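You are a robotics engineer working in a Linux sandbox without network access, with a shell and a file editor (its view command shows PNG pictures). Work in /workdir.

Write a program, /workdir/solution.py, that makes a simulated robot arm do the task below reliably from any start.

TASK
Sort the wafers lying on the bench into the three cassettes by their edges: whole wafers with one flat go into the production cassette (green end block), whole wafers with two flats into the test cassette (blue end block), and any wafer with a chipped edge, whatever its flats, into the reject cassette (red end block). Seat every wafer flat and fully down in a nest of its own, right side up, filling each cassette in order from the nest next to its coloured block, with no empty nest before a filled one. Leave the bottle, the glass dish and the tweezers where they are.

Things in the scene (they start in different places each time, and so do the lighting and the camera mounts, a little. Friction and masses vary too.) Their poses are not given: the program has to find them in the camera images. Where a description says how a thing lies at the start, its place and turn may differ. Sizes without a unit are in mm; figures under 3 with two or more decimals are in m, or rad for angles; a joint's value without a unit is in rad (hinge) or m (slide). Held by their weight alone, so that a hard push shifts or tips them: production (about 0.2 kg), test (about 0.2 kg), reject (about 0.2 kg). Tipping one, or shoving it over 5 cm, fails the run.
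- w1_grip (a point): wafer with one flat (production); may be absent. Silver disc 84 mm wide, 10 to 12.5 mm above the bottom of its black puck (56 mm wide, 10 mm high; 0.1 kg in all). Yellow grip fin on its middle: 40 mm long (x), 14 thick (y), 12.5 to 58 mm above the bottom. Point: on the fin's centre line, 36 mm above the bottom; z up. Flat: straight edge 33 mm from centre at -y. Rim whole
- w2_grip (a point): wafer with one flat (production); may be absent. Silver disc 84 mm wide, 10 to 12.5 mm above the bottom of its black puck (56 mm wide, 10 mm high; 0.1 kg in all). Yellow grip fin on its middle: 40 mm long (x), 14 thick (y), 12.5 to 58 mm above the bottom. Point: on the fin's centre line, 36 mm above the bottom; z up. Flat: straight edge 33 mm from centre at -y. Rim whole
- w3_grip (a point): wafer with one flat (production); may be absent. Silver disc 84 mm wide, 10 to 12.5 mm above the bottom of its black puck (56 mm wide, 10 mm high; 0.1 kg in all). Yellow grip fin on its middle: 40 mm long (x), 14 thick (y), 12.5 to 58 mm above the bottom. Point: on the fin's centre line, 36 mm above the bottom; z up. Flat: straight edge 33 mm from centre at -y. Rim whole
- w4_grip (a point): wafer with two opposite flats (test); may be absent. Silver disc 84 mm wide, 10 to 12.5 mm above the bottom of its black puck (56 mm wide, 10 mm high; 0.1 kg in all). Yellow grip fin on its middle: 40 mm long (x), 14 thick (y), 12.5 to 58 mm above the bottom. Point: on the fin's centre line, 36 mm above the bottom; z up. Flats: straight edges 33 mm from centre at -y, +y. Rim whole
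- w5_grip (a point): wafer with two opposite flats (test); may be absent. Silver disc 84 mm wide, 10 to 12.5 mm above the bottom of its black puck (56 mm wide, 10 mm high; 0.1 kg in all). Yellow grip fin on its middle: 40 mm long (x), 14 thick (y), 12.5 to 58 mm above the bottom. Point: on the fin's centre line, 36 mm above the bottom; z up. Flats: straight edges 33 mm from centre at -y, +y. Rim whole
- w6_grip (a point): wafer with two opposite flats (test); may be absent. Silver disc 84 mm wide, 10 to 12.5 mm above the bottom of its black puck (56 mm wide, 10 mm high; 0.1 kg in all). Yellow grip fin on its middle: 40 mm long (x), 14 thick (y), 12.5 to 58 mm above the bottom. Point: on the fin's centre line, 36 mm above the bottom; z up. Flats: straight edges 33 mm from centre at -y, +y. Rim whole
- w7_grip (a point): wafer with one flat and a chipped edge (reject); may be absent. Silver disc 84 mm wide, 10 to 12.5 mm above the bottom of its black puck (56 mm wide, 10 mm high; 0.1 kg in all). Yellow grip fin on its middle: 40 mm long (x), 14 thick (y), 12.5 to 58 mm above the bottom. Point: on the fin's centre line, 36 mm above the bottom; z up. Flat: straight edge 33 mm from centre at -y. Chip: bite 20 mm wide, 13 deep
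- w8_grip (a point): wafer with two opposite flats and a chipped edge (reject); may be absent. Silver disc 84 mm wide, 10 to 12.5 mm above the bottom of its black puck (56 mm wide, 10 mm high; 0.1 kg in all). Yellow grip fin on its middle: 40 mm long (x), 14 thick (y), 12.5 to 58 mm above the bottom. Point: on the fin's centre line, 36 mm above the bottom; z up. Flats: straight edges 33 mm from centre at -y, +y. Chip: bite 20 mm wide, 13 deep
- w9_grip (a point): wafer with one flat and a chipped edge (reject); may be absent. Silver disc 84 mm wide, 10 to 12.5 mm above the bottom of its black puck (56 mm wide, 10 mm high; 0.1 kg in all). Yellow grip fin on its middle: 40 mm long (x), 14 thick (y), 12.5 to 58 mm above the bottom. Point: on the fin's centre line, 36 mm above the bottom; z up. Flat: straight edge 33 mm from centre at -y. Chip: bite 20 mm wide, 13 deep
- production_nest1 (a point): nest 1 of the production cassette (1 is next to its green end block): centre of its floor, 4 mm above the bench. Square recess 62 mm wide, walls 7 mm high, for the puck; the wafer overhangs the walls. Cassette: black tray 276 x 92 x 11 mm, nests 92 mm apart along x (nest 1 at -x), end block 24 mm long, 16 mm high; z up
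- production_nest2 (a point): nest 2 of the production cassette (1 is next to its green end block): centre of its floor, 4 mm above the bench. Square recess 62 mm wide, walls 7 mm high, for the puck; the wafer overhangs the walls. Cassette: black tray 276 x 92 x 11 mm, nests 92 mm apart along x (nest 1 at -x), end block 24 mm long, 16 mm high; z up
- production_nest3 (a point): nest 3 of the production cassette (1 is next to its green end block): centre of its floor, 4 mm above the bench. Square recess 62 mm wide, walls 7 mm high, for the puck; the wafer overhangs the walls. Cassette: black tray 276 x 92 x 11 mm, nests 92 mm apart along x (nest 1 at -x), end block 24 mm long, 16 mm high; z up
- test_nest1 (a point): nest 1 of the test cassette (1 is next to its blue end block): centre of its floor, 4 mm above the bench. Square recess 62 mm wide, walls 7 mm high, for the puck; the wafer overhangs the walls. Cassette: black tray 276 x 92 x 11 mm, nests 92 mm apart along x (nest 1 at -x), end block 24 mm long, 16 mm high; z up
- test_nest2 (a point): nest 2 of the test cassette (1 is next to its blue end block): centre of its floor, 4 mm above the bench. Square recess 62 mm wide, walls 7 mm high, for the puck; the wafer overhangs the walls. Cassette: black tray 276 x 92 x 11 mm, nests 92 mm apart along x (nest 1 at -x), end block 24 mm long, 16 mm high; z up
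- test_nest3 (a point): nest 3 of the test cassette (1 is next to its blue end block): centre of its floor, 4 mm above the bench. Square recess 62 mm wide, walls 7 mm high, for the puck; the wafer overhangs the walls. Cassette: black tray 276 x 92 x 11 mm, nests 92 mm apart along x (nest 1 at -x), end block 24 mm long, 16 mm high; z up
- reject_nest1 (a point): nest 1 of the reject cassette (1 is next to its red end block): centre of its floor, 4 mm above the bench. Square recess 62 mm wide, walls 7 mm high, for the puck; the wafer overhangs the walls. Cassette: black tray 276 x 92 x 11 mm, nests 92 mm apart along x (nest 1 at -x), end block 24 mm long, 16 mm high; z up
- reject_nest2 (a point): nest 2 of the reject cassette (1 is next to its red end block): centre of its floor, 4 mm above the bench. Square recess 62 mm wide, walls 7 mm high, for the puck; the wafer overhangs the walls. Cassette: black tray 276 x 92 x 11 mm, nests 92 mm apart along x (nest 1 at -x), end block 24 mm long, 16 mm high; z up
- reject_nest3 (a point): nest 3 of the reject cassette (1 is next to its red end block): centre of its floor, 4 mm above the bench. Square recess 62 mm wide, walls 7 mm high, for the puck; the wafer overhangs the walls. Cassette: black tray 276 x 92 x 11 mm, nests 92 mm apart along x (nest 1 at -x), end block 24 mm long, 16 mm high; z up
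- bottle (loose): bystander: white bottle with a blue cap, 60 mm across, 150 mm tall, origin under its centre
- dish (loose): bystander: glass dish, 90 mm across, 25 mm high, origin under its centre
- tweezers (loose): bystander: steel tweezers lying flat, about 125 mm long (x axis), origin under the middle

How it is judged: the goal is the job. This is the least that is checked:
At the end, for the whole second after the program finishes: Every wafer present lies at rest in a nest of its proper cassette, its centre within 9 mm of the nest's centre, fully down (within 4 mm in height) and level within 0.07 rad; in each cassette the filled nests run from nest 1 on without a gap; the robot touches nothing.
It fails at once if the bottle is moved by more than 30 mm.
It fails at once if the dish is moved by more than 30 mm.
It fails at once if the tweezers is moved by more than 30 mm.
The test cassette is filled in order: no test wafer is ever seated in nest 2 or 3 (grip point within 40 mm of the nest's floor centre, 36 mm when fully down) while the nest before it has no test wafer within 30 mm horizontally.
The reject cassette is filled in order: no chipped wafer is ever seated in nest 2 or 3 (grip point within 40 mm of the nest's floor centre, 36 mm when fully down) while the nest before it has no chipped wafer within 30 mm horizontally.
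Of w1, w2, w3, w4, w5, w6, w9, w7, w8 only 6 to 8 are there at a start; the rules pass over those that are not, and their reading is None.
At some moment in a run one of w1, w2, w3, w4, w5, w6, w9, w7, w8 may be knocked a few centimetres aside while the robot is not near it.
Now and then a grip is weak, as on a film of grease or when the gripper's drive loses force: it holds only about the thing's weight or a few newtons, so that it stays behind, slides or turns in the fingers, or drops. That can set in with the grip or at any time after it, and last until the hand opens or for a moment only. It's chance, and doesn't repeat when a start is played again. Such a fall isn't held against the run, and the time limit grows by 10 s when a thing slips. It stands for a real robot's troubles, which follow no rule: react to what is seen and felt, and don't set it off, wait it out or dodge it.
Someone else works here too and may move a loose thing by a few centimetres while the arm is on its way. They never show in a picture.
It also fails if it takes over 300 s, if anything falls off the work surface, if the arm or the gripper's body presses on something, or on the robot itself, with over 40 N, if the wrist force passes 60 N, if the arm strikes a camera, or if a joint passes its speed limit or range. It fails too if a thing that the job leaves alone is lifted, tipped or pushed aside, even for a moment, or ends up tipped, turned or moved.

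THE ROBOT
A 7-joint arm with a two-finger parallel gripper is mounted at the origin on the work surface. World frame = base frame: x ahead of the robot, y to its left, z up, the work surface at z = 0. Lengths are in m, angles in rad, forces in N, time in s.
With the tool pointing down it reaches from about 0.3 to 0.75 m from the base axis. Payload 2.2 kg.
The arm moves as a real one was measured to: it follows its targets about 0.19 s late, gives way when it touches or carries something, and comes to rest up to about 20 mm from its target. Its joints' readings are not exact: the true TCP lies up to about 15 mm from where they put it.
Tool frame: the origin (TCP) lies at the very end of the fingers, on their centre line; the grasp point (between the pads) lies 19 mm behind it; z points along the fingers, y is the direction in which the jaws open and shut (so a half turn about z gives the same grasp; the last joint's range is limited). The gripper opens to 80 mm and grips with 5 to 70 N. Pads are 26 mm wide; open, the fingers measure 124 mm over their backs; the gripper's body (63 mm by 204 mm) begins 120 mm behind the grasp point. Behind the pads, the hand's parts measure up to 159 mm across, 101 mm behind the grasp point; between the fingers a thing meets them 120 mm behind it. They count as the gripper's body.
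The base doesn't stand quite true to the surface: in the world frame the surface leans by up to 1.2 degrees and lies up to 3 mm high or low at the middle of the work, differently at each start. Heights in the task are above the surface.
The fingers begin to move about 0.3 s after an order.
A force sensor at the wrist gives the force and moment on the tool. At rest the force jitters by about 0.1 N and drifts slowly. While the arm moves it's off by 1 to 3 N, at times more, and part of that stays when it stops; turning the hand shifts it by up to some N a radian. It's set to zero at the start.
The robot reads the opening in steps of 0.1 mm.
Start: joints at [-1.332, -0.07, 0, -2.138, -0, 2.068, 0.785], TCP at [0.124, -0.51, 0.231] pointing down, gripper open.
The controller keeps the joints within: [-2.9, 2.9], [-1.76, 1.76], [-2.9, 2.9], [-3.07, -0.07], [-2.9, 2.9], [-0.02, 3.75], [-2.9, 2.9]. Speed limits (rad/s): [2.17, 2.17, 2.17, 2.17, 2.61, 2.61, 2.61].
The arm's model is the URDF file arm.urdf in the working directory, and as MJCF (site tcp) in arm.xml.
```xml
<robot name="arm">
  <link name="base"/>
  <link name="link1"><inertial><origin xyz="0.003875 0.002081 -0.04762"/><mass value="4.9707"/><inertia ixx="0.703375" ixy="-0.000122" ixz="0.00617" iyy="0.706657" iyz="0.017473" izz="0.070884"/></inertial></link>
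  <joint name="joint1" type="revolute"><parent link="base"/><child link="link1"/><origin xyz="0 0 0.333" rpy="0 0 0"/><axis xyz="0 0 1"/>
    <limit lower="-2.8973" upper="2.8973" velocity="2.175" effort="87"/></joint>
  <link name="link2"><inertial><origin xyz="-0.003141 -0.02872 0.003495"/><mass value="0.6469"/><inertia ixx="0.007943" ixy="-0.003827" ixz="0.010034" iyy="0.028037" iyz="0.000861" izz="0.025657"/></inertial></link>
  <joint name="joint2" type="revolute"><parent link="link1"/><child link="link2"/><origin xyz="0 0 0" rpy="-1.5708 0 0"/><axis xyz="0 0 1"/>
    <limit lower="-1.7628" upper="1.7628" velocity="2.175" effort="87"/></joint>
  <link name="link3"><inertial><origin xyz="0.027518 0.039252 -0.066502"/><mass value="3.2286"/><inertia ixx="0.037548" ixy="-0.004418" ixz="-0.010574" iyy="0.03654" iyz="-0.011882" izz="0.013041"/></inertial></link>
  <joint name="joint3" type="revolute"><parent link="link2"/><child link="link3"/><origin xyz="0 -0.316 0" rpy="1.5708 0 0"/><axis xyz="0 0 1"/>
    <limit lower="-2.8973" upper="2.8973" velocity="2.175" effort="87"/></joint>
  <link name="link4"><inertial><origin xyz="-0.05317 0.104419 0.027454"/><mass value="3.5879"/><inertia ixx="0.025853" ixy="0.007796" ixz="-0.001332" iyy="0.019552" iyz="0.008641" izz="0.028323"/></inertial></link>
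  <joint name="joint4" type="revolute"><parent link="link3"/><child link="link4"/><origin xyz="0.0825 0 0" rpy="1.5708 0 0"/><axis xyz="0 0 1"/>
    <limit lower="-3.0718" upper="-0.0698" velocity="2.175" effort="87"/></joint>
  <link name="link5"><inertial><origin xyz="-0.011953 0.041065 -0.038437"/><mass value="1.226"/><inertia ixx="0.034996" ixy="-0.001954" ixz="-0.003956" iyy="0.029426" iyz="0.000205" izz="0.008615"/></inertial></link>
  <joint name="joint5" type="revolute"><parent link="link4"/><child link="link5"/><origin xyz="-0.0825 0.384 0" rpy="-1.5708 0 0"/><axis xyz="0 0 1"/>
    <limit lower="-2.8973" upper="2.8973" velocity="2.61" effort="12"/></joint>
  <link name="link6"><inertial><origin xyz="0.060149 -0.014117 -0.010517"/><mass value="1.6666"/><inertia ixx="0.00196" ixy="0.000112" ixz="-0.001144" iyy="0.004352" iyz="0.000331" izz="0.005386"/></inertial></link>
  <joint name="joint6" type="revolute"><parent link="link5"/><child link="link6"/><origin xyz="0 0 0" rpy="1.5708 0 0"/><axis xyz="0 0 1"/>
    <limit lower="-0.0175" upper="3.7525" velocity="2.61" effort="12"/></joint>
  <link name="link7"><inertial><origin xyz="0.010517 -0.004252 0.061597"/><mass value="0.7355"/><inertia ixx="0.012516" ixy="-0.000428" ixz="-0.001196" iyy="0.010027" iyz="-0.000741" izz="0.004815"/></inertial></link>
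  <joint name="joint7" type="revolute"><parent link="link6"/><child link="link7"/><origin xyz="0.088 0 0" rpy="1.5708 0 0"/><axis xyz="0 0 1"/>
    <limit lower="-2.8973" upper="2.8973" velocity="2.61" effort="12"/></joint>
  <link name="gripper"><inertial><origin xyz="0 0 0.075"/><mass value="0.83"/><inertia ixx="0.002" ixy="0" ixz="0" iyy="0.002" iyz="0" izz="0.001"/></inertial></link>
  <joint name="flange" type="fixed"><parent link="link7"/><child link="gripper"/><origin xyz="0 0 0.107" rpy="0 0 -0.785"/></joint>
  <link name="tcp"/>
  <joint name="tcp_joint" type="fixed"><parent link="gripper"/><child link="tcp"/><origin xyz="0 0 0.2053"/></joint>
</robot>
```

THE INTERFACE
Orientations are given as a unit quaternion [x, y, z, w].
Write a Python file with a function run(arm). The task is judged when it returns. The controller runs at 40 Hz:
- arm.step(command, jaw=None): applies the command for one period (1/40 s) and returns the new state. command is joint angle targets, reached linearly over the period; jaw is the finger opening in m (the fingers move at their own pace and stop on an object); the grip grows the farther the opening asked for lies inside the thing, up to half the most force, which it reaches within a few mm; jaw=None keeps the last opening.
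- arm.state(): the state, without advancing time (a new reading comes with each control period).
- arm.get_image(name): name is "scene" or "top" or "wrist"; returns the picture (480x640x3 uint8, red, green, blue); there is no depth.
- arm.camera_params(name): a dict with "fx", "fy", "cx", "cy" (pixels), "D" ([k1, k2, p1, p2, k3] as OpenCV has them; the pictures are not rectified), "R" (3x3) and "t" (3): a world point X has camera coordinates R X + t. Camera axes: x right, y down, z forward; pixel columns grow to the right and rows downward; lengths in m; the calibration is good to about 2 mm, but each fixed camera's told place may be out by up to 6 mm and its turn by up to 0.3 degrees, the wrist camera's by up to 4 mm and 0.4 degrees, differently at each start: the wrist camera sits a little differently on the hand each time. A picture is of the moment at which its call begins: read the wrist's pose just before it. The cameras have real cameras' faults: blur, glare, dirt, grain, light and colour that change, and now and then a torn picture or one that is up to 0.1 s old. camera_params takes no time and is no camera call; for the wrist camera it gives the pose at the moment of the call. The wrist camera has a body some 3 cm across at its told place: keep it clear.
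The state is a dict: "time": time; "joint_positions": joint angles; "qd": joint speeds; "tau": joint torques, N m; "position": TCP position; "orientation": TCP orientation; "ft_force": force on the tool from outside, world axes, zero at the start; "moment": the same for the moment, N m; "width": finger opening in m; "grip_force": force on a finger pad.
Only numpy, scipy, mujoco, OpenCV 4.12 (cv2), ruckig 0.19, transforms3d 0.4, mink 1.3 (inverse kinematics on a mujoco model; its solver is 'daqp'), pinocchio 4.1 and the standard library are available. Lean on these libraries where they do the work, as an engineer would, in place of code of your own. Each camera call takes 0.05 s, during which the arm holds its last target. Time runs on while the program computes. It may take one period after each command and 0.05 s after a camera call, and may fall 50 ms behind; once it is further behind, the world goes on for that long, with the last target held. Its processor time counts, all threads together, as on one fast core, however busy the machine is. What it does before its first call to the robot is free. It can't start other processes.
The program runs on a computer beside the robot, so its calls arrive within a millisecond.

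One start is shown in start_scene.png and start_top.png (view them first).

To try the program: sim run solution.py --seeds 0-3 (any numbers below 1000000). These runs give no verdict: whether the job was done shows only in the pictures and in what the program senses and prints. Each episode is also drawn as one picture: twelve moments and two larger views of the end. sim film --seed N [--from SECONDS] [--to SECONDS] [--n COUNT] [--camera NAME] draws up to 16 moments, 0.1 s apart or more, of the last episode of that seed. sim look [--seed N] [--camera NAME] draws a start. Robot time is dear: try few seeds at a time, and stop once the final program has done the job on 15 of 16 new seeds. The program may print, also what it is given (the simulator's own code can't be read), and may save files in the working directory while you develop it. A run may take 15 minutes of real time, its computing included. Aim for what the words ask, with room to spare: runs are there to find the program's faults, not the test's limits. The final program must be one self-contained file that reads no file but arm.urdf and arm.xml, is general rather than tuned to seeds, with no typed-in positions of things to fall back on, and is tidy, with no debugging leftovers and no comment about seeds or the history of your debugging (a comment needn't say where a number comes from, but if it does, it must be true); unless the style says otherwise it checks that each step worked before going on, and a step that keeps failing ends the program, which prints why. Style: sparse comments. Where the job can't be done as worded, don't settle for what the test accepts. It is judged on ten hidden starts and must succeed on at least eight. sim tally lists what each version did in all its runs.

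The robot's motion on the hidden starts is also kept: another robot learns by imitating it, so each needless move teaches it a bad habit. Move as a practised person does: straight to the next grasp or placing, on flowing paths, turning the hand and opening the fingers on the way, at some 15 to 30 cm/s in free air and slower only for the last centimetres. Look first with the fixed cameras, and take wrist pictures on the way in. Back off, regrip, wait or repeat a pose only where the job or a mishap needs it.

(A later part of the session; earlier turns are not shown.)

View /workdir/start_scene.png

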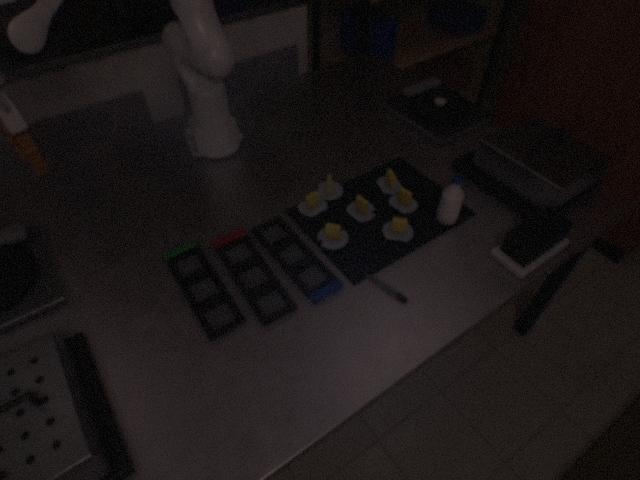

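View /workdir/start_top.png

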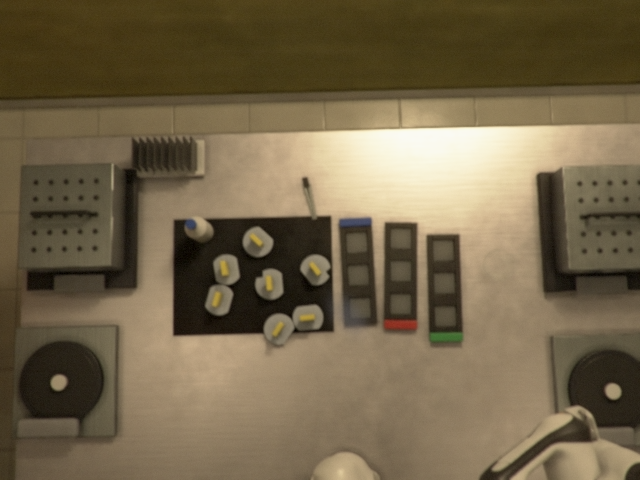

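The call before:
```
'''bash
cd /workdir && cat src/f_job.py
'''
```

```text

Goal = namedtuple("Goal", "p yaw lean")


def lean_towards(axis):
    """The turn that brings the vertical onto this axis; none if the axis is all but vertical."""
    turn = np.cross(UP, axis)[:2]
    size = np.linalg.norm(turn)
    return turn * min(np.arcsin(size), 0.5) / size if size > 0.07 else np.zeros(2)


def from_behind(goal, distance=0.025):
    """A place from which the wrist camera sees past the fin, or past the held wafer."""
    return goal._replace(p=goal.p - distance * rot_z(goal.yaw)[:, 0])


def yaw_range(xy):
    """Hand yaws that the last joint allows over this place."""
    bearing = np.arctan2(xy[1], xy[0])
    return bearing - 1.85, bearing + 2.6


class Job:
    def __init__(self, robot):
        self.robot = robot
        self.cassettes = {"reject": Cassette(0), "production": Cassette(1), "test": Cassette(2)}
        self.loose = []
        self.glimpsed, self.ghosts = [], []  # fins seen only once from above; fins that were none
        self.count = 0
        self.bottle = None
        self.offset = np.zeros(3)  # from where the top camera puts a thing to where the hand finds it

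    def seated(self):
        return [pose for c in self.cassettes.values() if c.pose for pose in c.seated(c.pose)]

    def survey(self, trusting=True):
        """Updates the bottle, the cassettes and the wafers from the top camera."""
        view = self.robot.top_view()
        rgb = balanced(view)
        if self.bottle is None or view.shows([*self.bottle, BOTTLE_TOP]):
            self.bottle = find_bottle(view, rgb, self.bottle)
        fins = [f for f in find_fins(view, rgb) if self.bottle_gap(f.xy + self.offset[:2]) > 0.06
                and all(apart(f.xy, ghost) > 0.012 for ghost in self.ghosts)]
        found = [Pose([*f.xy, 0] + self.offset, rot_z(f.yaw)) for f in fins]
        vacated = []
        for cassette in self.cassettes.values():
            self.robot.step()
            cassette.locate(view, rgb)
            for i in (i for i, wafer in enumerate(cassette.wafers) if wafer):
                spot = cassette.overhead(cassette.nest(i))
                rest = [pose for pose in found if apart(pose.p - self.offset, spot) > 0.013]
                if len(rest) == len(found) and view.shows(spot + FIN_TOP * UP):
                    vacated.append((cassette, i, spot))
                found = rest

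        unmatched = list(self.loose)
        for wafer, pose in sorted(product(self.loose, found), key=lambda pair: apart(pair[0].pose.p, pair[1].p)):
            if wafer in unmatched and pose in found and apart(wafer.pose.p, pose.p) < 0.15:
                unmatched.remove(wafer)
                found.remove(pose)
                wafer.reset(pose)
        new = [pose for pose in found if trusting or any(apart(pose.p - self.offset, p) < 0.01 for p in self.glimpsed)]
        self.glimpsed += [pose.p - self.offset for pose in found if pose not in new]
        self.loose += map(Wafer, new)
        for cassette, i, spot in vacated:
            if any(apart(pose.p, spot) < 0.12 for pose in new):
                print("A wafer has left its nest.")
                cassette.wafers[i] = None
        log(self, 'survey', len(fins), 'new', len(found), 'unmatched', len(unmatched), 'vacated', len(vacated), quiet=not found)
        return unmatched

    def bottle_gap(self, xy):
        return np.inf if self.bottle is None else apart(xy, self.bottle + self.offset[:2])

    def steer(self, goal, lowest=-np.inf, hang=GRIP_HEIGHT, landing=0.12):
        """Sets the course: up until clear of the fins, across, and down to the goal, but not below lowest."""
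        robot = self.robot
        here, z = robot.glide.position[:2], robot.lift.position[0]
        cruise = self.offset[2] + CRUISE + hang - GRIP_HEIGHT
        gaps = [self.bottle_gap(xy) for xy in np.linspace(here, goal.p[:2], 12)]
        if min(gaps) < min(0.105, gaps[0] - 0.004, gaps[-1] - 0.004):
            cruise += BOTTLE_TOP - FIN_TOP
        cruise = max(cruise, goal.p[2])
        way = apart(here, goal.p) + 0.06 * abs(goal.yaw - robot.yaw)
        clear = z + 0.25 * max(0, robot.lift.inp.current_velocity[0]) > cruise - 0.03
        if clear or way < 0.005 or way < 0.04 and z > lowest - 0.004:
            robot.head_for(goal.p, goal.yaw, goal.lean)
        if way < 0.04:
            height = min(max(goal.p[2], lowest), cruise)
            speed = 0.15 if z > goal.p[2] + 0.062 else landing
        else:
            height = cruise
            speed = np.clip((z - cruise) / max(way / 0.25, 0.4), 0.03, 0.15)
        robot.set_height(height, 0.2 if height > z else speed)

    def grasp_for(self, wafer):
        low, high = yaw_range(wafer.pose.p)
        yaws = [yaw_of(wafer.pose.R) + k * np.pi for k in range(-2, 3)]
        aim = self.robot.glide.inp.target_position[2]
        yaw = min((y for y in yaws if low - 0.15 * (abs(y - aim) < 0.2) < y < high), key=lambda y: abs(y - aim) + 0.4 * abs(y))
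        # Beside the bottle a higher grip keeps the hand above the cap.
        height = GRIP_HEIGHT + 0.012 * (self.bottle_gap(wafer.pose.p) < 0.115)
        return Goal(wafer.pose(height * UP), yaw, lean_towards(wafer.pose.R[:, 2]))

    def next_wafer(self):
        return min(self.loose, key=lambda w: (not w.upset, apart(w.pose.p, self.robot.glide.inp.target_position)))

    def watch(self, wafer, view):
        others = [w.pose for w in self.loose if w is not wafer] + self.seated()
        return wafer.observe(view, others, 0.16 if wafer.upset else 0.085)

    def reach_for(self, wafer):
        """Brings the fingers down around the wafer's fin and starts to close them. False if that fails."""
        robot = self.robot
        deadline, arrived, seen = robot.time + 10, None, -np.inf
        lowering = closing = False
        while robot.time < deadline:
            goal = self.grasp_for(wafer)
            miss = np.abs((robot.position - goal.p) @ robot.rotation)
            far, above = apart(robot.position, goal.p), robot.position[2] - goal.p[2]
            arrived = (arrived or robot.time) if far < 0.035 and abs(robot.yaw - goal.yaw) < 0.2 else None
            waited = robot.time - arrived if arrived else 0
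            if min(waited, robot.time - seen) > 1.8:
                return False
            if lowering and above < 0.06 and far < 0.03 and robot.push() > 9:
                print("The fingers met something on the way down.")
                return False
            if closing and above < 0.004:
                return True

            opening = np.clip(2 * (self.bottle_gap(goal.p) - 0.066), 0.03, OPENING)
            if above > 0.06 or not lowering:
                lowering = (robot.time - seen < 0.7 and (wafer.classified or waited > 1.2)
                            and robot.state["width"] > opening - 0.01)
            lined_up = miss[0] < 0.008 and miss[1] < 0.006 and abs(wrap(yaw_of(robot.rotation) - goal.yaw)) < 0.1
            closing = closing or lowering and lined_up and above < 0.032
            robot.jaw = 0.0 if closing else opening
            if lowering:
                self.steer(goal, lowest=-np.inf if closing or miss[1] < 0.012 and far < 0.03 else goal.p[2] + 0.045)
            else:
                self.steer(from_behind(goal), lowest=np.inf)
            if far < 0.2 and not closing and robot.time > robot.last_picture + PICTURE_EVERY:
                if self.watch(wafer, robot.wrist_view()):
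                    seen = robot.time
                log(self, 'W', wafer, quiet=True)
            else:
                robot.step()
        return False

    def pick(self, wafer):
        """Grips the wafer and gives its hold, or None."""
        robot = self.robot
        wafer.tries += 1
        if wafer.tries > MAX_TRIES:
            raise Failure(f"the wafer at {np.round(wafer.pose.p[:2], 3)} is still not seated after {MAX_TRIES} tries")
        if not self.reach_for(wafer):
            self.look_again(wafer)
            return None
        goal = self.grasp_for(wafer)
        deadline = robot.time + 2
        if wafer.classified or not wafer.kind:
            wafer.kind, wafer.certain = wafer.looks_like, wafer.classified
        if not wafer.upset:
            self.learn_offset(wafer)
        log(self, 'close', wafer.kind, wafer.classified, np.round(list(wafer.flat.values()), 1), round(wafer.chip_score, 2), np.round(wafer.pose.p * 1e3), 'off', np.round(self.offset * 1e3))
        self.loose.remove(wafer)
        self.survey(trusting=False)
        while robot.time < deadline and robot.state["width"] > 0.008 and not self.gripping():
            robot.step()
        if self.gripping():
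            return Hold(wafer, robot.position, robot.rotation)
        print("The grip missed the fin.")
        self.let_go()
        self.mislaid(wafer, wafer.pose)
        self.move_to(goal._replace(p=goal.p + 0.08 * UP))
        return None

    def gripping(self):
        state = self.robot.state
        return 0.008 < state["width"] < 2 * FIN_Y + 0.002 and state["grip_force"] > 0.3

    def learn_offset(self, wafer):
        change = wafer.pose.p - wafer.expected
        change[:2] *= np.hypot(*change[:2]) < (0.012 if self.offset.any() else 0.028)
        self.offset = self.offset + change
        for other in self.loose:
            if other is not wafer:
                other.reset(Pose(other.pose.p + change, other.pose.R))

    def move_to(self, goal):
        robot = self.robot
        deadline = robot.time + 8
        while np.linalg.norm(robot.position - goal.p) > 0.006 and robot.time < deadline:
            self.steer(goal, lowest=goal.p[2] - 0.01)
            robot.step()

    def stand_back(self, spot):
        """Swings the arm aside so that the top camera sees this spot."""
        bearing = np.arctan2(spot[1], spot[0])
        p = rot_z(bearing - np.copysign(0.6, bearing)) @ [0.42, 0, 0.2]
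        self.move_to(Goal(p, np.clip(self.robot.yaw, *yaw_range(p)), np.zeros(2)))

    def look_again(self, wafer):
        print("A wafer is not as expected; looking again from above.")
        self.robot.set_height(self.robot.position[2])
        self.let_go()
        self.stand_back(wafer.pose.p)
        wafer.upset = True
        wafer.failed_looks += 1
        gone = wafer in self.survey()
        if gone or wafer.failed_looks >= 2 + wafer.sighted:
            self.loose.remove(wafer)
            self.count -= not wafer.sighted
            self.ghosts += [] if gone else [wafer.pose.p - self.offset]

    def mislaid(self, wafer, pose):
        wafer.reset(Pose(pose.p, rot_z(yaw_of(pose.R))))
        wafer.upset = True
        self.loose.append(wafer)

    def let_go(self, survey=False):
        robot = self.robot
        robot.jaw, robot.touching, robot.load, deadline = OPENING, True, 0.0, robot.time + 1.5
        if survey:
            self.survey(trusting=False)
        while robot.state["width"] < 0.022 and robot.time < deadline:
            robot.step()
        robot.touching = False

    def tray_offset(self):
        known = [c.pose.p - c.overhead.p for c in self.cassettes.values() if c.pose and not c.shifted]
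        return np.r_[self.offset[:2], np.mean(known or [self.offset], axis=0)[2]]

    def placing_yaw(self, cassette, index):
        """The hand keeps its yaw, unless a filled nest would then be all that the wrist camera sees."""
        low, high = yaw_range(cassette.pose(cassette.nest(index)))
        axis = yaw_of(cassette.pose.R)
        filled = [axis + np.pi * (i < index) for i in (index - 1, index + 1) if 0 <= i < 3 and cassette.wafers[i]]
        yaws = self.robot.yaw + np.array(sorted(np.arange(-32, 33) * 0.1, key=abs))
        return next(y for y in yaws if low < y < high and all(abs(wrap(y - f)) > 1.2 for f in filled))

    def carry(self, wafer, hold, cassette, index):
        """Lowers the held wafer into the nest. False if it is lost on the way."""
        robot = self.robot
        robot.load = 1.0
        cassette.expect(self.tray_offset())
        yaw, nest = self.placing_yaw(cassette, index), cassette.nest(index)
        deadline, arrived, snags = robot.time + 30, None, 0
        entering = held = searched = False
        trail = deque([robot.position], maxlen=4)
        while robot.time < deadline:
            if robot.state["width"] < 0.008:
                print("The wafer slipped out of the fingers.")
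                robot.load = 0.0
                self.mislaid(wafer, Pose([*trail[0][:2], self.offset[2]], robot.rotation @ hold.pose.R))
                return False
            trail.append(robot.position)
            floor = cassette.pose(nest)
            lean = -lean_towards(rot_z(yaw) @ DOWN @ hold.pose.R[:, 2])
            hand = Rotation.from_rotvec([*lean, 0]).as_matrix() @ rot_z(yaw) @ DOWN
            seat = floor - hand @ hold.pose.p
            wafer.pose = hold.pose.carried(robot.position, robot.rotation)
            far, above = apart(wafer.pose.p, floor), wafer.pose.p[2] - floor[2]
            arrived = (arrived or robot.time) if far < 0.035 else None
            waited = robot.time - arrived if arrived else 0

            stalled = above > robot.lift.position[0] - seat[2] + 0.002 and robot.lift.position[0] < seat[2] - PRESS + 1e-4
            touch = 10 if not entering else 4.5 if above > 0.004 else 2.5
            if stalled or far < 0.035 and robot.push() > touch:
                log(self, 'seat', index, 'far %.1f above %.1f push %.1f waited %.2f' % (far * 1e3, above * 1e3, robot.push(), waited), 'hold', np.round(hold.pose.p * 1e3), np.round(hold.pose.R[0, 2], 2))
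                if entering and (above < 0.0052 or snags >= 2):
                    robot.set_height(robot.position[2] - 0.001)
                    return True
                print("The puck caught on the nest's wall.")
                snags, entering = snags + 1, False
                self.move_to(from_behind(Goal(seat + 0.085 * UP, yaw, lean), 0.04))
                cassette.expect(self.tray_offset())
                continue
            if waited > 2 and not cassette.last_view:
                if searched:
                    break
                print("The cassette is not as expected; looking again from above.")
                self.stand_back(floor)
                self.survey()
                searched = cassette.shifted = True
                cassette.expect(self.tray_offset())
                continue

            fixed = cassette.last_view and apart(cassette.last_view.tcp, seat) < 0.02
            centred = held and far < 0.0013 or waited > 2.5 and far < 0.002
            entering = entering or fixed and centred and above < 0.019
            goal = Goal(seat - PRESS * UP, yaw, lean)
            if cassette.last_view and (above < 0.06 or cassette.doubt(index) < 0.0012 + 0.01 * far or waited > 0.8):
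                self.steer(goal, -np.inf if entering else seat[2] + 0.011, hold.pose.p[2], landing=0.035)
            else:
                self.steer(from_behind(goal), np.inf, hold.pose.p[2])
            if not entering and robot.time > robot.last_picture + PICTURE_EVERY * (1 if far < 0.15 else 2):
                view = robot.wrist_view()
                held = hold.observe(view)
                if far < 0.15:
                    cassette.observe(view, [hold.pose.carried(view.tcp, view.hand)] + [w.pose for w in self.loose])
                log(self, 'C', hold, cassette if far < 0.15 else None, index, far, above, quiet=True)
            else:
                robot.step()
        raise Failure(f"nest {index + 1} of the {wafer.kind} cassette could not be reached")

    def sits_well(self, view, wafer, cassette, index):
        """Whether the picture shows the wafer down and level in the nest; None if it can't tell."""
        pose = wafer.observe(view, [], 0.03)
        tray = cassette.observe(view, [wafer.pose])
        if not pose or not tray:
            log(self, 'check unseen', bool(pose), bool(tray))
            return None
        gap = (pose.p - tray.p) @ tray.R - cassette.nest(index)
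        tilt = np.linalg.norm(np.cross(pose.R[:, 2], tray.R[:, 2]))
        log(self, 'check', np.round(gap * 1e3, 1), round(tilt, 3))
        return np.abs(gap[:2]).max() < 0.006 and gap[2] < 0.007 and tilt < 0.07

    def belongs(self, wafer):
        """A second look at a doubtful wafer's edge, now against the black tray."""
        robot = self.robot
        deadline = robot.time + 2.5
        wafer.forget_edge()
        while robot.time < deadline and not (wafer.classified and wafer.looks.max() > 2):
            self.steer(from_behind(self.grasp_for(wafer)), lowest=np.inf)
            if robot.time > robot.last_picture + PICTURE_EVERY:
                wafer.observe(robot.wrist_view(), [], 0.03)
            robot.step()
        log(self, 'second look', wafer.classified, wafer.looks_like, wafer.chip_score)
        return not wafer.classified or wafer.looks_like == wafer.kind

    def place(self, wafer, hold):
        robot, cassette = self.robot, self.cassettes[wafer.kind]
        if all(cassette.wafers):
            raise Failure(f"the {wafer.kind} cassette has no room for a fourth wafer")
        index = cassette.wafers.index(None)
        if not self.carry(wafer, hold, cassette, index):
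            return
        cassette.wafers[index] = wafer
        wafer.last_view, wafer.upset = None, True
        self.let_go(survey=True)

        # The seating is checked on the way up to whatever comes next.
        start = robot.position
        rest = Goal(start + 0.12 * UP, robot.yaw, np.zeros(2))
        verdicts, deadline = [], robot.time + 3
        while not any(verdicts) and len(verdicts) < 3 and robot.time < deadline:
            self.steer(self.grasp_for(self.next_wafer()) if self.loose and wafer.certain else rest, lowest=np.inf)
            if robot.position[2] > start[2] + 0.03:
                verdicts.append(self.sits_well(robot.wrist_view(), wafer, cassette, index))
            robot.step()
        if not any(verdicts) and verdicts.count(None) < 2:
            fault = "is not down in its nest"
        else:
            fault = None if wafer.certain or self.belongs(wafer) else "is in the wrong cassette"
        if fault:
            print(f"The wafer {fault}.")
            cassette.wafers[index] = None
            self.mislaid(wafer, wafer.pose)
        elif not self.loose:
            self.move_to(rest)
            self.survey()

    def run(self):
        for _ in range(3):
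            self.survey()
            missing = [name for name, c in self.cassettes.items() if not c.overhead]
            if self.loose and not missing:
                break
        else:
            raise Failure(f"the top camera shows no {missing[0] + ' cassette' if missing else 'wafer'}")
        self.count = len(self.loose)
        while self.loose:
            wafer = self.next_wafer()
            hold = self.pick(wafer)
            if hold:
                self.place(wafer, hold)
        print("Seated:", ", ".join(f"{3 - c.wafers.count(None)} {name}" for name, c in self.cassettes.items()))
        if len(self.seated()) < self.count:
            raise Failure("a wafer is missing or does not lie right side up")


def run(arm):
    cv2.setNumThreads(1)
    model = mujoco.MjModel.from_xml_path("arm.xml")
    try:
        Job(Robot(arm, model)).run()
    except Failure as failure:
        print(f"Stopped: {failure}.")
```

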